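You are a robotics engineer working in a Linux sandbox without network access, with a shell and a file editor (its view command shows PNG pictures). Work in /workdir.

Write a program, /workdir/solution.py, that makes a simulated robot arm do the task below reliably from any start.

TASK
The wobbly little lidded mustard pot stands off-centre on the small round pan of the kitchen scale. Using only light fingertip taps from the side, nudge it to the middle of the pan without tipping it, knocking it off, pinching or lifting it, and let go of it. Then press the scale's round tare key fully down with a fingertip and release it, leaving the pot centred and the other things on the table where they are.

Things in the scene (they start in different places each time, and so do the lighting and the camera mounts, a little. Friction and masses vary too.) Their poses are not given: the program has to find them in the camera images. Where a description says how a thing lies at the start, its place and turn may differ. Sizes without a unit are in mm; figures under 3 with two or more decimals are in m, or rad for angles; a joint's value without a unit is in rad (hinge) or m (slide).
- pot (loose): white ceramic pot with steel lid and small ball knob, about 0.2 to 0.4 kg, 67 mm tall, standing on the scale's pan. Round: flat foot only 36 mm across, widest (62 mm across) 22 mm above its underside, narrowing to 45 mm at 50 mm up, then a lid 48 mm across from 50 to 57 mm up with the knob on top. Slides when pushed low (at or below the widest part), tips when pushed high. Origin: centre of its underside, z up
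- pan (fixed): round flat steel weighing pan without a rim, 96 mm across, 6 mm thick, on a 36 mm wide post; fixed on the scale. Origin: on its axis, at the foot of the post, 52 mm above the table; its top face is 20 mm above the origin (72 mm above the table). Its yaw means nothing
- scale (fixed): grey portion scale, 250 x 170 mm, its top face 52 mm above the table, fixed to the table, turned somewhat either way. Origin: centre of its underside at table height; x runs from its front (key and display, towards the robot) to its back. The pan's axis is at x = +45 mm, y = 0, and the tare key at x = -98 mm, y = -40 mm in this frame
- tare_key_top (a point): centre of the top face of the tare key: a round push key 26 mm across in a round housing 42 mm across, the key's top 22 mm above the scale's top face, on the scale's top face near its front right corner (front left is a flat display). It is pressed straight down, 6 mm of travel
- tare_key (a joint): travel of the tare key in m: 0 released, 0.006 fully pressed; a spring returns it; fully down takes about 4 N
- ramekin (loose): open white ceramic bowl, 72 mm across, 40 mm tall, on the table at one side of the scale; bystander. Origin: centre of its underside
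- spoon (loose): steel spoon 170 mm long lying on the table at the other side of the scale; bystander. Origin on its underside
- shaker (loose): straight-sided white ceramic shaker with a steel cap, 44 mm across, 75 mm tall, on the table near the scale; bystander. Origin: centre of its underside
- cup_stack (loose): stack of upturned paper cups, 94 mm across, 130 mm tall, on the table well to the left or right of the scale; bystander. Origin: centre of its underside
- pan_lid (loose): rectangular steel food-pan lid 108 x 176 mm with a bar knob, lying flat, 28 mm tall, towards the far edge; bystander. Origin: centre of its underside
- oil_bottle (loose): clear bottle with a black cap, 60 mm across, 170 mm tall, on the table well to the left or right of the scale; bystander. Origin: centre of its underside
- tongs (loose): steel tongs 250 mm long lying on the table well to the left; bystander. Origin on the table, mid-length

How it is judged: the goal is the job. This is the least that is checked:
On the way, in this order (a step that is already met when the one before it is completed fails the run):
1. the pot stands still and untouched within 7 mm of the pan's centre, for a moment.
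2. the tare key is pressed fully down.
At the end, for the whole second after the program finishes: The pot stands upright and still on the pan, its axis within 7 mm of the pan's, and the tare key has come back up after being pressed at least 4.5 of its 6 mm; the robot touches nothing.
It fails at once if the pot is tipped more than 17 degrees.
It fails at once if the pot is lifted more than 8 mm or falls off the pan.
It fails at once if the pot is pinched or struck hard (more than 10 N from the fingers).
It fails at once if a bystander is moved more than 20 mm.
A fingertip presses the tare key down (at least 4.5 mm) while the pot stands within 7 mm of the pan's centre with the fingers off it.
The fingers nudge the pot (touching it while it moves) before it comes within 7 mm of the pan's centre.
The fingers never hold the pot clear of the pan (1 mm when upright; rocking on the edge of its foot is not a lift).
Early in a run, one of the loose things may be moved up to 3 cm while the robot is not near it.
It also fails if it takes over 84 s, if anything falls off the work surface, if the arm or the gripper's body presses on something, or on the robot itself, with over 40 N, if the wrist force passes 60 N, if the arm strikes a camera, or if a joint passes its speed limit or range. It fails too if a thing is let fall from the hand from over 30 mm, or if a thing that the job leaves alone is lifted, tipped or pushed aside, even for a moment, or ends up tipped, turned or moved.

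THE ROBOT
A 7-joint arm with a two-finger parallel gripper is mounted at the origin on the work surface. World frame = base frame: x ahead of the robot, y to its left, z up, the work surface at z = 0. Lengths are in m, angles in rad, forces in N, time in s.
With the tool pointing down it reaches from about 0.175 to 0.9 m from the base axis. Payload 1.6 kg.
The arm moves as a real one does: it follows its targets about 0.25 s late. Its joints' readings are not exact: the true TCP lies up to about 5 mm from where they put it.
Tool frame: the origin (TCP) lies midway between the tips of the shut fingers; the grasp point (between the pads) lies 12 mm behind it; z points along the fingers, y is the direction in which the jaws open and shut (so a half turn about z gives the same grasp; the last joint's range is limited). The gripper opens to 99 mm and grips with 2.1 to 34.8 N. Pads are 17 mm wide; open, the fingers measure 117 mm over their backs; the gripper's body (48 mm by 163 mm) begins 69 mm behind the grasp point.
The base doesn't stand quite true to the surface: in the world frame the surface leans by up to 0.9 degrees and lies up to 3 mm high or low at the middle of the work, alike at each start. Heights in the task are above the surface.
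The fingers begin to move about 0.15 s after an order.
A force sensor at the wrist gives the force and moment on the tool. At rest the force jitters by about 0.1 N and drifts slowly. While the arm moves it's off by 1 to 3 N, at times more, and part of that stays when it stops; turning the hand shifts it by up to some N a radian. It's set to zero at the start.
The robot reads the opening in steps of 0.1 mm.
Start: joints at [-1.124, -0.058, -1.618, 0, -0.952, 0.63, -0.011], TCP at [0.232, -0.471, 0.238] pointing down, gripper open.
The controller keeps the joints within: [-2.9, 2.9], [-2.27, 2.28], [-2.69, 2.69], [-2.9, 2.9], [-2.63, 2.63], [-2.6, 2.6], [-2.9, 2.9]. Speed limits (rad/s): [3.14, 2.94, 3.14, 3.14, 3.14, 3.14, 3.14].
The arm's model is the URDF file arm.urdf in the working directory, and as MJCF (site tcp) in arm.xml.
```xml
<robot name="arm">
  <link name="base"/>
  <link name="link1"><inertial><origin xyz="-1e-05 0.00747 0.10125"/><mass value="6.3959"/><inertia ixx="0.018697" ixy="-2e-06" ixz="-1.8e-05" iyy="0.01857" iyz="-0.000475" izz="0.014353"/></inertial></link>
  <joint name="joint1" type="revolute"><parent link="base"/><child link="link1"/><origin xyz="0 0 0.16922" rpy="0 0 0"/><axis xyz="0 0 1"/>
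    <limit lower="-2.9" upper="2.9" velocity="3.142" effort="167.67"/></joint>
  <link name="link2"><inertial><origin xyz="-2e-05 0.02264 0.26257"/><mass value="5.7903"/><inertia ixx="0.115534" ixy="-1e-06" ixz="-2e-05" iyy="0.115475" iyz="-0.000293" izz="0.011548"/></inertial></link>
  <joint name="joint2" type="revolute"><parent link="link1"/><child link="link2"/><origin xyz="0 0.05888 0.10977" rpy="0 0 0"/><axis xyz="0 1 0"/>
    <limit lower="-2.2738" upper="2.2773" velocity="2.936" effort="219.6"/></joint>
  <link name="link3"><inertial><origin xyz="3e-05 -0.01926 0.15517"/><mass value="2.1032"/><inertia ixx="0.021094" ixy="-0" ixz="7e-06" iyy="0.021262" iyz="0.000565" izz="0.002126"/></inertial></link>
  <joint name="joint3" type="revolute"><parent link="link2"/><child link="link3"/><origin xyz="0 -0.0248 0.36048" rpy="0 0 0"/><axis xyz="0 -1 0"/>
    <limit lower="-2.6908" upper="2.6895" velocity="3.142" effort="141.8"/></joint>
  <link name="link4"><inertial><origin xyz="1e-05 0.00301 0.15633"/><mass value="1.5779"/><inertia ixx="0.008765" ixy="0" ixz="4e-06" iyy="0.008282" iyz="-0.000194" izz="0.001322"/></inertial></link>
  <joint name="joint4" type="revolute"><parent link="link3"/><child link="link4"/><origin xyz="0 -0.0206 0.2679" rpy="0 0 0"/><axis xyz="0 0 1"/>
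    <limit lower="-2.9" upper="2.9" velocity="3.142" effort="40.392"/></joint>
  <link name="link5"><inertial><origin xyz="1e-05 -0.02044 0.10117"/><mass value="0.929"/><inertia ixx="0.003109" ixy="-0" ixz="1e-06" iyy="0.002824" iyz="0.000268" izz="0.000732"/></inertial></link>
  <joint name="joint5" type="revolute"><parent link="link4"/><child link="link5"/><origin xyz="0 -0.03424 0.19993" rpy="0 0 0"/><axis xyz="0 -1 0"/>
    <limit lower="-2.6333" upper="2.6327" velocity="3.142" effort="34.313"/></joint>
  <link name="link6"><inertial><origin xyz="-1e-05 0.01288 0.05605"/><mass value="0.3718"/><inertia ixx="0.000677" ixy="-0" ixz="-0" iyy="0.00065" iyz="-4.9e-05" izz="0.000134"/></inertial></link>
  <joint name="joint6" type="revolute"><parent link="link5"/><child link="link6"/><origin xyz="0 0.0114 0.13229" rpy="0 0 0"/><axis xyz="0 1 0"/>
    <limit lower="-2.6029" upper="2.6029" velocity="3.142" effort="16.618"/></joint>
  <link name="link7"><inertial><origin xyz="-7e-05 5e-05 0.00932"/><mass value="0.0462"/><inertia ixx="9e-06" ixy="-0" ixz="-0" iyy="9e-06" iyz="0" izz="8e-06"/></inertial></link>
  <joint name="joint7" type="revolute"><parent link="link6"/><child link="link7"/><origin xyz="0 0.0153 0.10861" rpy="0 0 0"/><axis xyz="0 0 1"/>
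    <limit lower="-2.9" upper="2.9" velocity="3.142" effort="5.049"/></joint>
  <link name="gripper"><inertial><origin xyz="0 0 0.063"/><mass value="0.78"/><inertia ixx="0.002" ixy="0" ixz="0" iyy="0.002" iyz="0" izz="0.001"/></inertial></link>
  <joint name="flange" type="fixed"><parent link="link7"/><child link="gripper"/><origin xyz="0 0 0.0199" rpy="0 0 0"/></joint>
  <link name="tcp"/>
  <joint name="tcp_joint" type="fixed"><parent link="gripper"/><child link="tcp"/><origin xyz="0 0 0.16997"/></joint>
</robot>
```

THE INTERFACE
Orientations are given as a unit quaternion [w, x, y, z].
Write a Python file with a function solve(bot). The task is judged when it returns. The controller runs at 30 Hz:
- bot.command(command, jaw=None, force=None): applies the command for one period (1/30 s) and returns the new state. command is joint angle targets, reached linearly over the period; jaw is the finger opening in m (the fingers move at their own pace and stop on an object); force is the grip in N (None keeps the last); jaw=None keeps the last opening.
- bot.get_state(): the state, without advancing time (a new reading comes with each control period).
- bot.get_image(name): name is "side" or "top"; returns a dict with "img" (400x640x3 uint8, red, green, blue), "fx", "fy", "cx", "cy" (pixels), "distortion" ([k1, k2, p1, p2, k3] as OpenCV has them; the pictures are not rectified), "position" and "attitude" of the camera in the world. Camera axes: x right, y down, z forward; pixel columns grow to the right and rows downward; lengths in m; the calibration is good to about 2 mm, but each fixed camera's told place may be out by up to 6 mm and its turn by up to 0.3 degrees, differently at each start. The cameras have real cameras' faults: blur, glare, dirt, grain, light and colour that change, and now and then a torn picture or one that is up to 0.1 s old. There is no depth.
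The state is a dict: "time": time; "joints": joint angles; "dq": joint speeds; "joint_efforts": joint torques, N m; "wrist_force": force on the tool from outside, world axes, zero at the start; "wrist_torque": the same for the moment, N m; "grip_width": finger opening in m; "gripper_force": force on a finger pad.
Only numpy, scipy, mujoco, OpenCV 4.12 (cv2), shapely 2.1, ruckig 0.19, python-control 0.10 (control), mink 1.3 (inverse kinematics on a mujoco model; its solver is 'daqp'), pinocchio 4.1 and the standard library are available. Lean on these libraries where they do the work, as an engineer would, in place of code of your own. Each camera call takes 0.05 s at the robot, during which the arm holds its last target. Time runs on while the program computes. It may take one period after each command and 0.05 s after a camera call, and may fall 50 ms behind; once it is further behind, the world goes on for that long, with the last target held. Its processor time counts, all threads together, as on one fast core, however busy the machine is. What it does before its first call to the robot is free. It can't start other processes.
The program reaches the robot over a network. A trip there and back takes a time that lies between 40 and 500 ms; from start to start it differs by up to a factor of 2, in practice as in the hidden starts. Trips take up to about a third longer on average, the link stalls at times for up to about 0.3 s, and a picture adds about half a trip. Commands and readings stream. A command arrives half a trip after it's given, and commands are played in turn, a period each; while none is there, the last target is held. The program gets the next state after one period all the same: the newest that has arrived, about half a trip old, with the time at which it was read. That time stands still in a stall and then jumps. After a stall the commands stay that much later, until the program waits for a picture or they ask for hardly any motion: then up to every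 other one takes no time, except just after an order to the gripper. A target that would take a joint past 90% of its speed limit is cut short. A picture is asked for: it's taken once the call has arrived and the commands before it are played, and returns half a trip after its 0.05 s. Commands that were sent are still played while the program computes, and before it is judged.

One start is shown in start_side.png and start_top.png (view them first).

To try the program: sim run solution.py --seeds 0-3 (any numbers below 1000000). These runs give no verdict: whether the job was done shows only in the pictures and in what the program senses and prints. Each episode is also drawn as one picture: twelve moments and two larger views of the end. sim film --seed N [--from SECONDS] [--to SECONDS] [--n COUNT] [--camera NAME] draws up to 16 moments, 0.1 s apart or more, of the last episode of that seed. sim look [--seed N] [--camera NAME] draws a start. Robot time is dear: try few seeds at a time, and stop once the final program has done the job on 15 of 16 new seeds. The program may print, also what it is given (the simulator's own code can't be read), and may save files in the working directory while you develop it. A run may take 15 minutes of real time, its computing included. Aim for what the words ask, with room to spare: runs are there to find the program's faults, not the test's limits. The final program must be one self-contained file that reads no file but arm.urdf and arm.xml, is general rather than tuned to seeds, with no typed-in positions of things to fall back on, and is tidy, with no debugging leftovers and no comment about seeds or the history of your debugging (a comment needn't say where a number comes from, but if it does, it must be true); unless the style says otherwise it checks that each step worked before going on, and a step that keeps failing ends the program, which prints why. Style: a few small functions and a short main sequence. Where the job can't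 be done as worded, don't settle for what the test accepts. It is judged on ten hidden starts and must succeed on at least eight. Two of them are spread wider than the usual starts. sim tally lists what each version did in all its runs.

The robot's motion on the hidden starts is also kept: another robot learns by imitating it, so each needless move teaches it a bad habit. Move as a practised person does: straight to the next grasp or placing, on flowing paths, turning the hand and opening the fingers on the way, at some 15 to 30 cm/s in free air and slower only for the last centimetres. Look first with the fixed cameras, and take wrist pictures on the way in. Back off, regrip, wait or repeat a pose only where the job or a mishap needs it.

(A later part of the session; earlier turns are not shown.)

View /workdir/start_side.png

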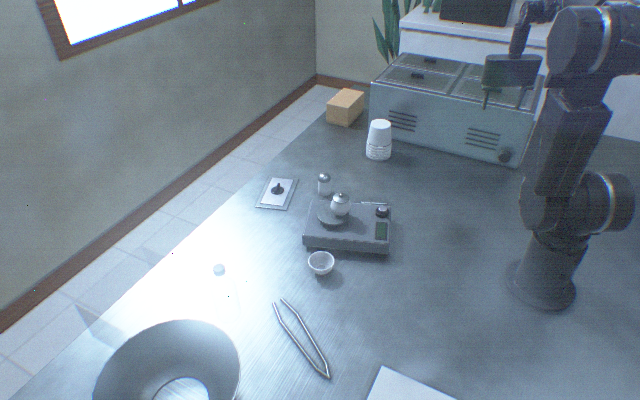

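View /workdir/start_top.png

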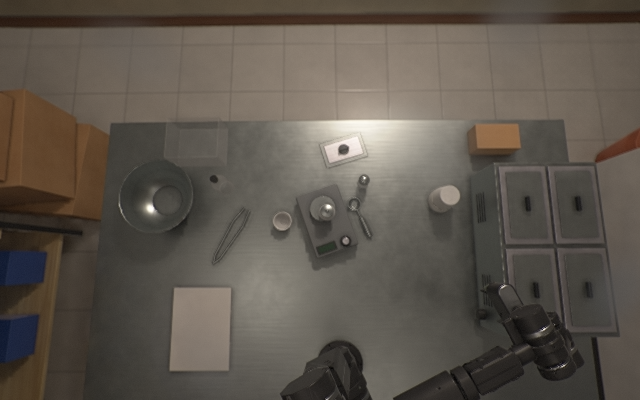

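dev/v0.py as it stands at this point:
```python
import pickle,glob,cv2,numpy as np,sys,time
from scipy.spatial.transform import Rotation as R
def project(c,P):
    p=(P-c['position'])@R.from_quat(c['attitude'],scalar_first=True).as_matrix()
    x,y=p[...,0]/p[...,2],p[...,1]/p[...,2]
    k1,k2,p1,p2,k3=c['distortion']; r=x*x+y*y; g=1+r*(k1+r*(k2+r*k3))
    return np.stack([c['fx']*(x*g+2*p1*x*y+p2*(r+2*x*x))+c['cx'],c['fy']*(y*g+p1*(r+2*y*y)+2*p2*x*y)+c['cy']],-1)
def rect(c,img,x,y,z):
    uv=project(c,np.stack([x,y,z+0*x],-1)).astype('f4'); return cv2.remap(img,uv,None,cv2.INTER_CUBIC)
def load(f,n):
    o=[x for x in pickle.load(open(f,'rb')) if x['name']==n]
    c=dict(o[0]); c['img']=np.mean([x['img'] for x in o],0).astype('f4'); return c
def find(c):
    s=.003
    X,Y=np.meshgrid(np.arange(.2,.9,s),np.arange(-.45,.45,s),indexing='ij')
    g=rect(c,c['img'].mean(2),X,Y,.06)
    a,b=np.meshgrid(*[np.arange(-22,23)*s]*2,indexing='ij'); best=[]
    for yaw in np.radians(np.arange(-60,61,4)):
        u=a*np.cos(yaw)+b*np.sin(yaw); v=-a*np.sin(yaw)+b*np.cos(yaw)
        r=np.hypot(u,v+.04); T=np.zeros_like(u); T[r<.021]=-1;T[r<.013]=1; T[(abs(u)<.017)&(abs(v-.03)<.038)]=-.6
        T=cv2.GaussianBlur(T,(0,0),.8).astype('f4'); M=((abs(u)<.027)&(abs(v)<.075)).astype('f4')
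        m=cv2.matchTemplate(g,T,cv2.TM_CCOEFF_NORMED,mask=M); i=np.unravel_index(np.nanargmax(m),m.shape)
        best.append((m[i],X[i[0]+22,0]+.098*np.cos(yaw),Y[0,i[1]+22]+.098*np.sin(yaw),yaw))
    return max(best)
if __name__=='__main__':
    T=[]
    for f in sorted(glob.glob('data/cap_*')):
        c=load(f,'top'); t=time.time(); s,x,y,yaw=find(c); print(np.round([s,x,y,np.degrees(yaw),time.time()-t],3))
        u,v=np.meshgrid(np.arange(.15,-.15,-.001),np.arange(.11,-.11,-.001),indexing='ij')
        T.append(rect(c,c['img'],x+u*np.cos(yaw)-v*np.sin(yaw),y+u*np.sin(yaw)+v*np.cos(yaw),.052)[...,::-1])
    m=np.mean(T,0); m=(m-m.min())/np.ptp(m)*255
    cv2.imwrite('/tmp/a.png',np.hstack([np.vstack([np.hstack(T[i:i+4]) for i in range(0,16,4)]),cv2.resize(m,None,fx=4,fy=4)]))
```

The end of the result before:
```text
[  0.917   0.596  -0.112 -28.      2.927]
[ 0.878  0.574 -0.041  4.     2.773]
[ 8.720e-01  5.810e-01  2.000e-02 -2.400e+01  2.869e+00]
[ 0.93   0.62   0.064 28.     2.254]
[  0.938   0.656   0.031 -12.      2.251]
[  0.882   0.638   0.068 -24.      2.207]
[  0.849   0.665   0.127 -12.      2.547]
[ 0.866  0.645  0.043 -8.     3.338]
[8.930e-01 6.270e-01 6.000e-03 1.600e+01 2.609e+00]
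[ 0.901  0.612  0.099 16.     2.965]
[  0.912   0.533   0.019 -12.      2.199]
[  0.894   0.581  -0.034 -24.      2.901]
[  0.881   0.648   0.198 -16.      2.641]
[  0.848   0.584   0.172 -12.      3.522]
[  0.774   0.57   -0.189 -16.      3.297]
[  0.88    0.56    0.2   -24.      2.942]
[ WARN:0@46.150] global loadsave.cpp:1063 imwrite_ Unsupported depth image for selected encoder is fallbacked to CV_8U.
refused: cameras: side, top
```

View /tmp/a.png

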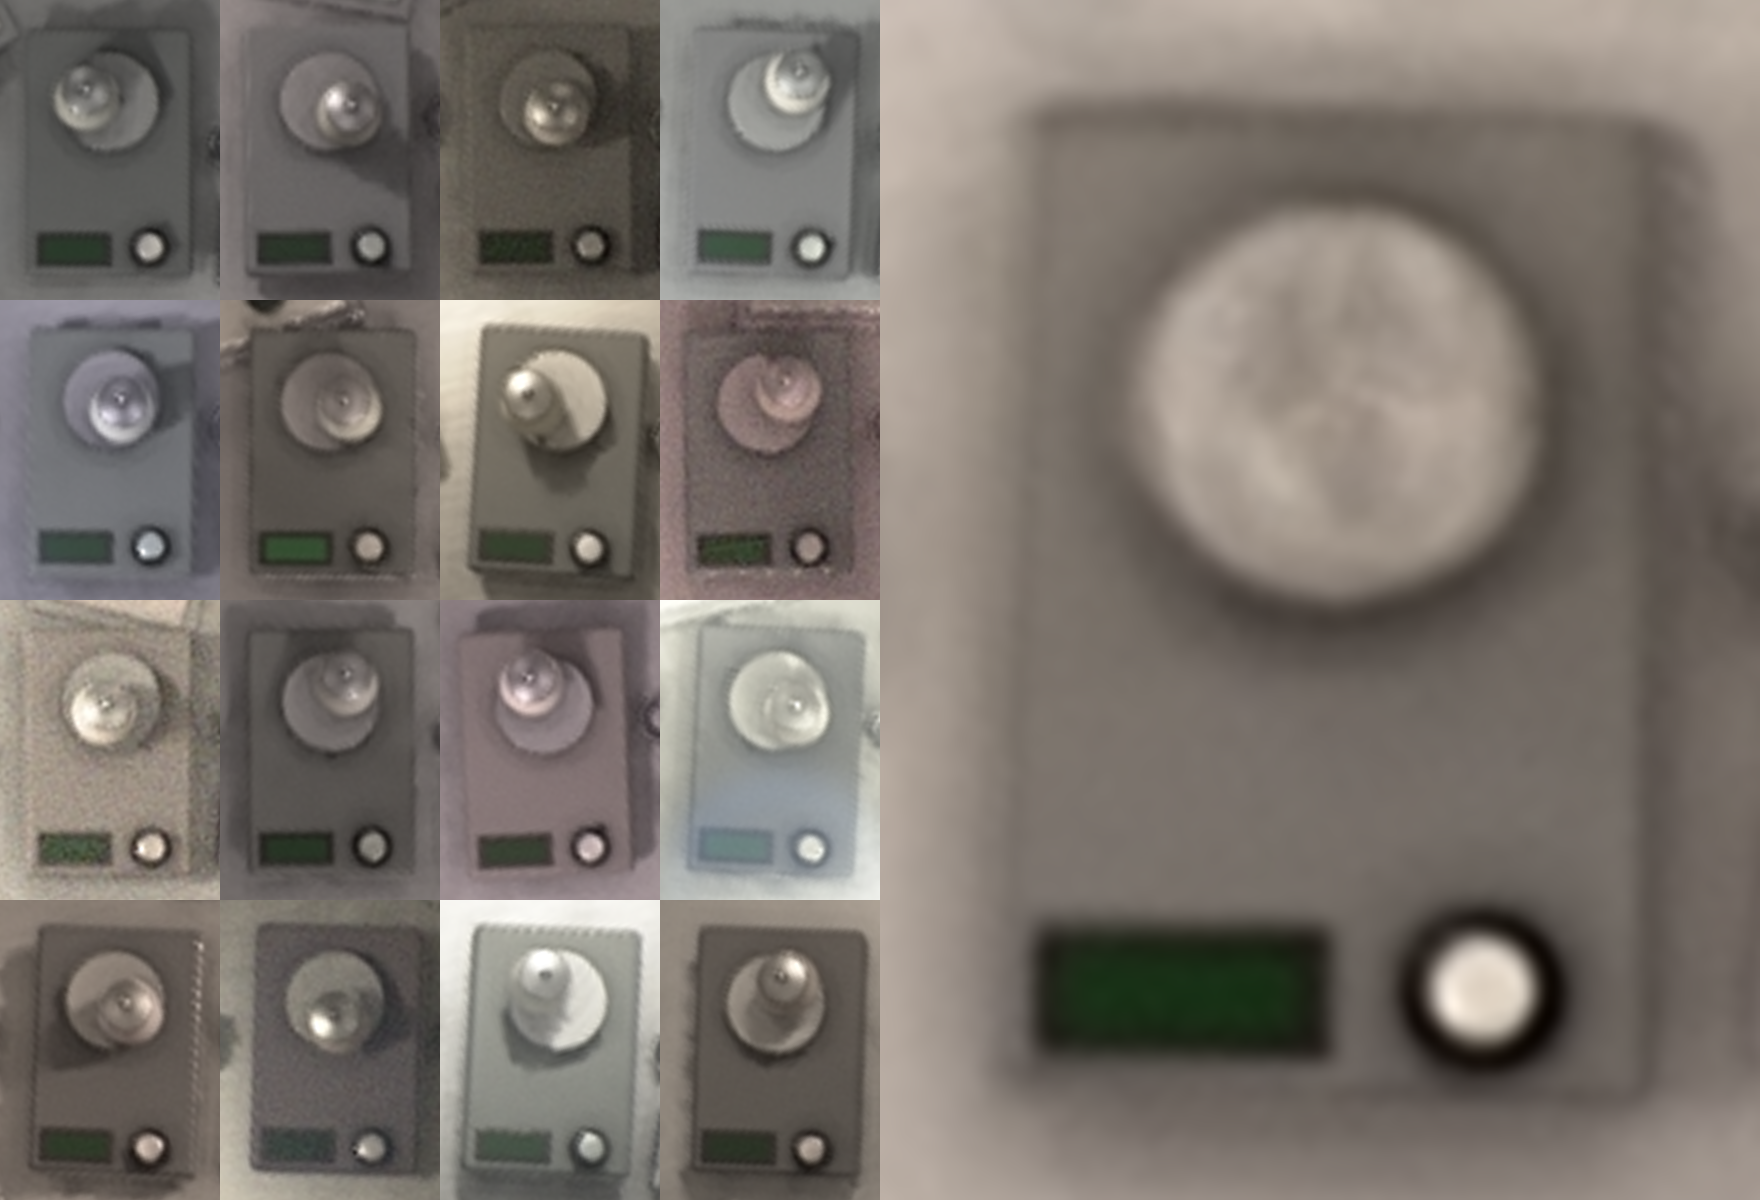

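```bash
cd /workdir; cat > dev/probe.py <<'E'
import numpy as np, pickle, mujoco, mink, cv2
from scipy.spatial.transform import Rotation as R, Slerp
E
sed -n '/^def project/,/^if __name__/p' dev/v0.py | sed '$d' >> dev/probe.py; cat >> dev/probe.py <<'E'
m=mujoco.MjModel.from_xml_path('arm.xml'); cfg=mink.Configuration(m)
task=mink.FrameTask('tcp','site',1.,.3,lm_damping=1e-3); post=mink.PostureTask(m,1e-3)
LOG=[]
def down(yaw): return R.from_euler('z',yaw)*R.from_euler('y',np.pi)
def solve(bot):
    q0=bot.get_state()['joints']; cfg.update(q0); post.set_target(q0)
    def pose():
        T=cfg.get_transform_frame_to_world('tcp','site'); return T.translation().copy(),R.from_matrix(T.rotation().as_matrix())
    def log(s,tag): LOG.append((tag,s,cfg.q.copy()))
    def move(p,r,T,jaw=None,tag='',lin=False,stop=None):
        p0,r0=pose(); sl=Slerp([0,1],R.concatenate([r0,r])); n=int(T*30)
        for i in range(1,n+1):
            s=i/n
            if not lin: s=s**3*(10-15*s+6*s*s)
            task.set_target(mink.SE3.from_rotation_and_translation(mink.SO3.from_matrix(sl(min(s,1)).as_matrix()),p0+(np.array(p)-p0)*s))
            for _ in range(2): cfg.integrate_inplace(mink.solve_ik(cfg,[task,post],1,'daqp'),1)
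            st=bot.command(cfg.q,jaw); log(st,tag)
            if stop and stop(st): break
    def hold(T,jaw=None,tag='hold'):
        for i in range(int(T*30)): st=bot.command(cfg.q,jaw); log(st,tag)
        return st
    print(pose()[1].as_matrix().round(2))
    c=bot.get_image('top'); c['img']=c['img'].astype('f4'); _,x,y,yaw=find(c)
    key=np.array([x,y,.074])+R.from_euler('z',yaw).apply([-.098,-.04,0])
    ims=[]
    move([.5,0,.35],down(0),3,0)
    P=[.23,.68,.62]
    move(P,down(.3),4); hold(.7); ims.append((bot.get_image('side'),bot.get_state()))
    hold(1,.025); ims.append((bot.get_image('side'),bot.get_state()))
    move(P,down(.3+np.pi/2),2); hold(.7); ims.append((bot.get_image('side'),bot.get_state()))
    hold(1,0); ims.append((bot.get_image('side'),bot.get_state()))
    move([.45,.2,.35],down(0),3); 
    move(key+[0,0,.06],down(0),2); hold(1)
    move(key+[.025,0,.06],down(0),1.5,tag='slowx'); hold(1)
    move(key+[0,0,.06],down(0),.7,tag='fastx'); hold(1)
    move(key+[0,0,.012],down(0),1); f0=hold(1)['wrist_force']
    move(key+[0,0,-.018],down(0),8,tag='press',lin=True,stop=lambda s:s['wrist_force'][2]-f0[2]>8); hold(1)
    ims.append((bot.get_image('side'),bot.get_state()))
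    move(key+[0,0,.05],down(0),1); hold(.5)
    pickle.dump((ims,LOG,key),open('data/probe.pkl','wb'))
E
sim run dev/probe.py --seeds 3; cat > dev/pl.py <<'E'
import pickle,cv2,numpy as np,mujoco,sys
sys.path.insert(0,'dev'); from v0 import project
ims,LOG,key=pickle.load(open('data/probe.pkl','rb'))
m=mujoco.MjModel.from_xml_path('arm.xml'); d=mujoco.MjData(m)
def fk(q): d.qpos[:]=q; mujoco.mj_kinematics(m,d); return d.site_xpos[0].copy(),d.site_xmat[0].reshape(3,3).copy()
T=[]
for c,s in ims[:4]:
    im=cv2.resize(c['img'][...,::-1],None,fx=3,fy=3,interpolation=cv2.INTER_CUBIC); p,Rm=fk(s['joints'])
    for z in range(0,90,10):
      for o in ([0,0],[0,.02],[0,-.02],[.02,0],[-.02,0]):
        u=project(c,p+Rm@[*o,-z/1e3])*3+1; cv2.circle(im,tuple(u.astype(int)),2,(0,0,255),-1)
    u,v=(project(c,p)*3).astype(int); im=cv2.copyMakeBorder(im,600,600,600,600,0); T.append(im[v+100:v+700,u+200:u+1000])
cv2.imwrite('/tmp/a.png',np.vstack([np.hstack(T[:2]),np.hstack(T[2:])]))
k=[i for i,l in enumerate(LOG) if l[0]=='slowx'][0]
for t,s,q in LOG[k-40::4]: print(t,round(s['time'],2),((fk(q)[0]-key)*1e3).round(1),((fk(s['joints'])[0]-key)*1e3).round(1),s['wrist_force'].round(2))
E
python dev/pl.py
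```

View /tmp/a.png

```text
seed 3: ran (37.72 s, 1.12 s of it while the program computed)
  peaks (forces smoothed over 0.04 s; joint_speed as a share of its limit): {'wrist_N': 17.06, 'joint_speed': 0.84}
  printed:
    [[-0.44  0.9  -0.  ]
     [ 0.9   0.44  0.  ]
     [ 0.    0.   -1.  ]]
seed 3 drawn, picture: /workdir/pics/film_17_3.png
1 run
 19.62 [-0.8  7.7 65.7] [ -6.9  74.  116. ] [-0.44 -0.34  0.02]
 19.75 [-0.1  1.5 61.1] [-4.8 46.8 95.4] [-0.5  -0.83  0.46]
 19.89 [-0.  0. 60.] [-3.1 24.7 78.5] [-1.05 -0.29  0.03]
hold 20.02 [ 0. -0. 60.] [-1.7 11.9 68.9] [-1.22 -0.14 -0.28]
hold 20.14 [ 0. -0. 60.] [-0.6  4.9 63.6] [-1.06 -0.4  -0.81]
hold 20.27 [ 0. -0. 60.] [-0.1  1.8 61.5] [-0.9   0.06 -0.28]
hold 20.42 [ 0. -0. 60.] [ 0.2  0.8 60.9] [-0.93  0.04 -0.35]
hold 20.56 [ 0. -0. 60.] [ 0.2  0.4 60.5] [-0.78  0.25 -0.18]
hold 20.69 [ 0. -0. 60.] [ 0.1  0.2 60.3] [-0.93  0.07 -0.23]
hold 20.82 [ 0. -0. 60.] [ 0.1  0.1 60.1] [-0.86  0.2  -0.08]
slowx 20.96 [ 0. -0. 60.] [ 0.   0.  60.1] [-0.86  0.19 -0.13]
slowx 21.09 [ 0.3 -0.  60. ] [ 0.  0. 60.] [-0.87  0.07 -0.26]
slowx 21.23 [ 1.4 -0.  60. ] [ 0.  0. 60.] [-0.86  0.29 -0.08]
slowx 21.35 [ 3.7 -0.  60. ] [ 0.  0. 60.] [-0.89  0.24 -0.23]
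slowx 21.49 [ 7. -0. 60.] [ 0.1 -0.  59.6] [-0.75  0.36 -0.07]
slowx 21.62 [10.9 -0.  60. ] [ 1.4 -0.3 59.6] [-0.91  0.13 -0.07]
slowx 21.76 [15.1 -0.  60. ] [ 3.8 -0.5 59.9] [-0.58  0.27  0.01]
slowx 21.88 [18.9 -0.  60. ] [ 6.5 -0.3 60. ] [-0.44  0.22  0.03]
slowx 22.02 [22. -0. 60.] [10.5 -0.1 59.9] [-0.96  0.44 -0.53]
slowx 22.16 [23.9 -0.  60. ] [14.7 -0.  59.9] [-0.77 -0.13 -0.73]
slowx 22.28 [24.8 -0.  60. ] [18.2 -0.  59.9] [-1.05  0.32  0.1 ]
slowx 22.42 [25. -0. 60.] [21.2  0.  59.9] [-0.94  0.09  0.08]
hold 22.55 [25. -0. 60.] [23.3  0.  59.9] [-0.65 -0.08 -0.02]
hold 22.68 [25. -0. 60.] [24.3  0.  60. ] [-0.87 -0.11  0.02]
hold 22.82 [25. -0. 60.] [24.8  0.  60. ] [-0.86  0.02 -0.16]
hold 22.95 [25. -0. 60.] [24.9  0.  60.1] [-0.8   0.09 -0.02]
hold 23.08 [25. -0. 60.] [25.   0.  60.1] [-0.78  0.15 -0.17]
hold 23.23 [25. -0. 60.] [25.  0. 60.] [-0.69  0.16 -0.13]
hold 23.35 [25. -0. 60.] [25.  0. 60.] [-0.75  0.14 -0.18]
fastx 23.49 [24.8 -0.  60. ] [25.  0. 60.] [-0.77  0.14 -0.1 ]
fastx 23.62 [21.4 -0.  60. ] [25.  0. 60.] [-0.75  0.17 -0.18]
fastx 23.76 [13.6 -0.  60. ] [25.  0. 60.] [-0.74  0.23 -0.23]
fastx 23.89 [ 5.2 -0.  60. ] [24.7  0.1 60.1] [-0.29  0.53  0.07]
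fastx 24.02 [ 0.6 -0.  60. ] [21.3  0.5 59.8] [ 0.02  0.57 -0.12]
hold 24.14 [ 0. -0. 60.] [14.6  0.4 59.8] [-0.81  0.36 -0.14]
hold 24.29 [ 0. -0. 60.] [ 6.6  0.2 60.5] [-0.85  0.21 -0.  ]
hold 24.43 [ 0. -0. 60.] [ 2.4  0.  60.7] [-0.96  0.14  0.12]
hold 24.55 [ 0. -0. 60.] [ 1.  -0.  60.3] [-0.64  0.17 -0.14]
hold 24.69 [ 0. -0. 60.] [ 0.3  0.  59.8] [-0.45  0.03 -0.05]
hold 24.81 [ 0. -0. 60.] [ 0.1  0.  59.8] [-0.65  0.11 -0.21]
hold 24.96 [ 0. -0. 60.] [ 0.1  0.  59.9] [-0.7   0.08 -0.09]
hold 25.08 [ 0. -0. 60.] [ 0.  0. 60.] [-0.67  0.19 -0.24]
 25.23 [ 0.  -0.  59.6] [ 0.  0. 60.] [-0.58  0.13 -0.27]
 25.34 [ 0.  -0.  55.8] [ 0.  0. 60.] [-0.7   0.23 -0.23]
 25.48 [ 0.  -0.  47.4] [-0.  0. 60.] [-0.64  0.03 -0.14]
 25.62 [ 0. -0. 36.] [-0.1  0.  59.3] [-0.58  0.01  0.19]
 25.76 [ 0.  -0.  24.6] [ 0.2 -0.  55.4] [-0.91  0.57  0.42]
 25.88 [ 0.  -0.  16.2] [ 0.1 -0.  48.3] [-1.02 -0.02  0.6 ]
 26.02 [ 0.  -0.  12.4] [-0.2  0.  36.2] [-0.61  0.46 -0.77]
hold 26.16 [ 0. -0. 12.] [-0.4  0.1 25.6] [-0.25  0.26  0.09]
hold 26.29 [ 0. -0. 12.] [-0.4  0.1 17.7] [-0.32  0.32 -0.38]
hold 26.42 [ 0. -0. 12.] [-0.3  0.1 14. ] [-0.31  0.13 -0.48]
hold 26.55 [ 0. -0. 12.] [ 0.1 -0.  12.9] [-0.75  0.16 -0.08]
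hold 26.69 [ 0. -0. 12.] [ 0.2 -0.  12.6] [-0.59  0.25 -0.08]
hold 26.82 [ 0. -0. 12.] [ 0.2 -0.  12.3] [-0.63  0.07 -0.02]
hold 26.95 [ 0. -0. 12.] [ 0.1  0.  12.2] [-0.61  0.09 -0.16]
hold 27.08 [ 0. -0. 12.] [ 0.  -0.  12.1] [-0.69  0.01 -0.07]
press 27.23 [ 0.  -0.  11.6] [ 0.  0. 12.] [-0.59  0.13 -0.02]
press 27.36 [ 0.  -0.  11.1] [ 0.  0. 12.] [-0.63  0.07 -0.18]
press 27.49 [ 0.  -0.  10.6] [ 0.  -0.  11.9] [-0.64  0.11 -0.15]
press 27.62 [ 0.  -0.  10.1] [ 0.   0.  11.6] [-0.49  0.08 -0.3 ]
press 27.76 [ 0.  -0.   9.6] [-0.   0.  11.1] [-0.72 -0.14 -0.14]
press 27.89 [ 0.  -0.   9.1] [-0.   0.  10.6] [-0.65 -0.04 -0.29]
press 28.02 [ 0.  -0.   8.6] [-0.   0.  10.2] [-0.82 -0.08 -0.26]
press 28.15 [ 0.  -0.   8.1] [-0.   0.   9.7] [-0.64 -0.05 -0.31]
press 28.27 [ 0.  -0.   7.6] [-0.   0.   9.2] [-0.79 -0.11 -0.14]
press 28.43 [ 0.  -0.   7.1] [0.  0.  8.7] [-0.5   0.05  0.08]
press 28.55 [ 0.  -0.   6.6] [-0.   0.   8.2] [-0.68  0.11 -0.17]
press 28.68 [ 0.  -0.   6.1] [0.  0.  7.7] [-0.7   0.18 -0.14]
press 28.82 [ 0.  -0.   5.6] [0.  0.  7.2] [-0.76  0.26 -0.21]
press 28.96 [ 0.  -0.   5.1] [-0.   0.   6.7] [-0.61  0.07 -0.2 ]
press 29.09 [ 0.  -0.   4.6] [0.  0.  6.2] [-0.61  0.01  0.  ]
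press 29.21 [ 0.  -0.   4.1] [0.  0.  5.7] [-0.87  0.16 -0.18]
press 29.35 [ 0.  -0.   3.6] [-0.   0.   5.2] [-0.69  0.02 -0.02]
press 29.49 [ 0.  -0.   3.1] [ 0.  -0.   4.7] [-0.73  0.26  0.02]
press 29.62 [ 0.  -0.   2.6] [0.  0.  4.2] [-0.69  0.29 -0.12]
press 29.74 [ 0.  -0.   2.1] [0.  0.  3.7] [-0.54  0.23 -0.07]
press 29.89 [ 0.  -0.   1.6] [0.  0.  3.2] [-0.45 -0.06  0.06]
press 30.02 [ 0.  -0.   1.1] [0.  0.  2.7] [-0.7   0.25  0.2 ]
press 30.16 [ 0.  -0.   0.6] [0.  0.  2.2] [-0.71  0.01  0.22]
press 30.28 [ 0.  -0.   0.1] [-0.   0.   1.7] [-0.79 -0.01  0.19]
press 30.42 [ 0.  -0.  -0.4] [-0.   0.   1.2] [-0.58 -0.14 -0.09]
press 30.56 [ 0.  -0.  -0.9] [-0.   0.   0.7] [-0.61 -0.09 -0.1 ]
press 30.68 [ 0.  -0.  -1.4] [0.  0.  0.3] [-0.66  0.12 -0.01]
press 30.82 [ 0.  -0.  -1.9] [ 0.   0.  -0.3] [-0.71  0.21  0.22]
press 30.95 [ 0.  -0.  -2.4] [-0.   0.  -0.8] [-0.73  0.18  0.09]
press 31.09 [ 0.  -0.  -2.9] [ 0.   0.  -1.3] [-0.63  0.16  0.02]
press 31.21 [ 0.  -0.  -3.4] [ 0.   0.  -1.7] [-0.71  0.25  0.06]
press 31.36 [ 0.  -0.  -3.9] [ 0.  -0.  -2.3] [-0.56  0.14 -0.24]
press 31.48 [ 0.  -0.  -4.4] [ 0.   0.  -2.7] [-0.75  0.2  -0.11]
press 31.62 [ 0.  -0.  -4.9] [ 0.   0.  -3.3] [-0.72  0.2   0.07]
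press 31.76 [ 0.  -0.  -5.4] [ 0.   0.  -3.7] [-1.   -0.13  0.97]
press 31.88 [ 0.  -0.  -5.9] [ 0.  -0.  -4.1] [-1.15  0.05  1.16]
press 32.02 [ 0.  -0.  -6.4] [ 0.  -0.  -4.7] [-1.09  0.09  1.39]
press 32.16 [ 0.  -0.  -6.9] [ 0.  -0.  -5.2] [-1.12  0.04  1.74]
press 32.27 [ 0.  -0.  -7.4] [ 0.  -0.  -5.7] [-1.1   0.08  1.95]
press 32.42 [ 0.  -0.  -7.9] [ 0.  -0.  -6.2] [-1.35  0.03  2.32]
press 32.56 [ 0.  -0.  -8.4] [ 0.  -0.  -6.7] [-1.35 -0.14  2.38]
press 32.69 [ 0.  -0.  -8.9] [ 0.  -0.  -7.2] [-1.22 -0.12  2.77]
press 32.82 [ 0.  -0.  -9.4] [ 0.  -0.  -7.7] [-1.43  0.09  3.05]
press 32.96 [ 0.  -0.  -9.9] [ 0.  -0.  -8.2] [-1.37 -0.19  3.16]
press 33.09 [  0.   -0.  -10.4] [ 0.1 -0.  -8.7] [-1.47 -0.06  3.55]
press 33.22 [  0.   -0.  -10.9] [ 0.1 -0.  -9.2] [-1.68 -0.14  3.49]
press 33.36 [  0.   -0.  -11.4] [ 0.1 -0.1 -9.6] [-1.96 -0.04  7.16]
hold 33.49 [  0.   -0.  -11.6] [ 0.1 -0.1 -9.7] [-2.81  0.13  9.32]
hold 33.62 [  0.   -0.  -11.6] [ 0.1 -0.1 -9.7] [-3.51  0.35 12.54]
hold 33.76 [  0.   -0.  -11.6] [ 0.1 -0.1 -9.8] [-4.22  0.43 15.35]
hold 33.89 [  0.   -0.  -11.6] [ 0.1 -0.1 -9.8] [-4.64  0.66 16.12]
hold 34.02 [  0.   -0.  -11.6] [ 0.1 -0.1 -9.9] [-4.67  0.66 16.59]
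hold 34.16 [  0.   -0.  -11.6] [ 0.1 -0.1 -9.8] [-4.64  0.66 16.49]
hold 34.29 [  0.   -0.  -11.6] [ 0.1 -0.1 -9.8] [-4.7   0.66 16.46]
hold 34.41 [  0.   -0.  -11.6] [ 0.1 -0.1 -9.8] [-4.7   0.7  16.56]
 34.87 [  0.   -0.  -10.4] [ 0.1 -0.1 -9.8] [-4.68  0.65 16.56]
 35.01 [ 0.  -0.  -4.1] [ 0.1 -0.1 -9.8] [-4.7   0.71 16.47]
 35.13 [ 0.  -0.   7.9] [ 0.1 -0.1 -9.8] [-4.66  0.64 16.47]
 35.27 [ 0. -0. 23.] [ 0.1 -0.  -9.4] [-1.59  0.53  3.09]
 35.39 [ 0.  -0.  37.1] [-0.  -0.  -5.5] [0.45 0.89 1.56]
 35.53 [ 0.  -0.  46.4] [-0.9  0.1  6.2] [-1.45  1.04 -0.14]
 35.67 [ 0.  -0.  49.8] [ 0.2 -0.1 22. ] [ 0.59 -0.34  0.51]
hold 35.81 [ 0. -0. 50.] [ 0.7 -0.2 35.4] [-0.42 -0.2   0.33]
hold 35.93 [ 0. -0. 50.] [ 0.6 -0.2 43.8] [-1.    0.89  0.55]
hold 36.08 [ 0. -0. 50.] [ 0.2 -0.1 47.9] [-0.75  0.35 -0.08]
hold 36.19 [ 0. -0. 50.] [-0.2 -0.  48.8] [-0.74  0.32 -0.16]
```

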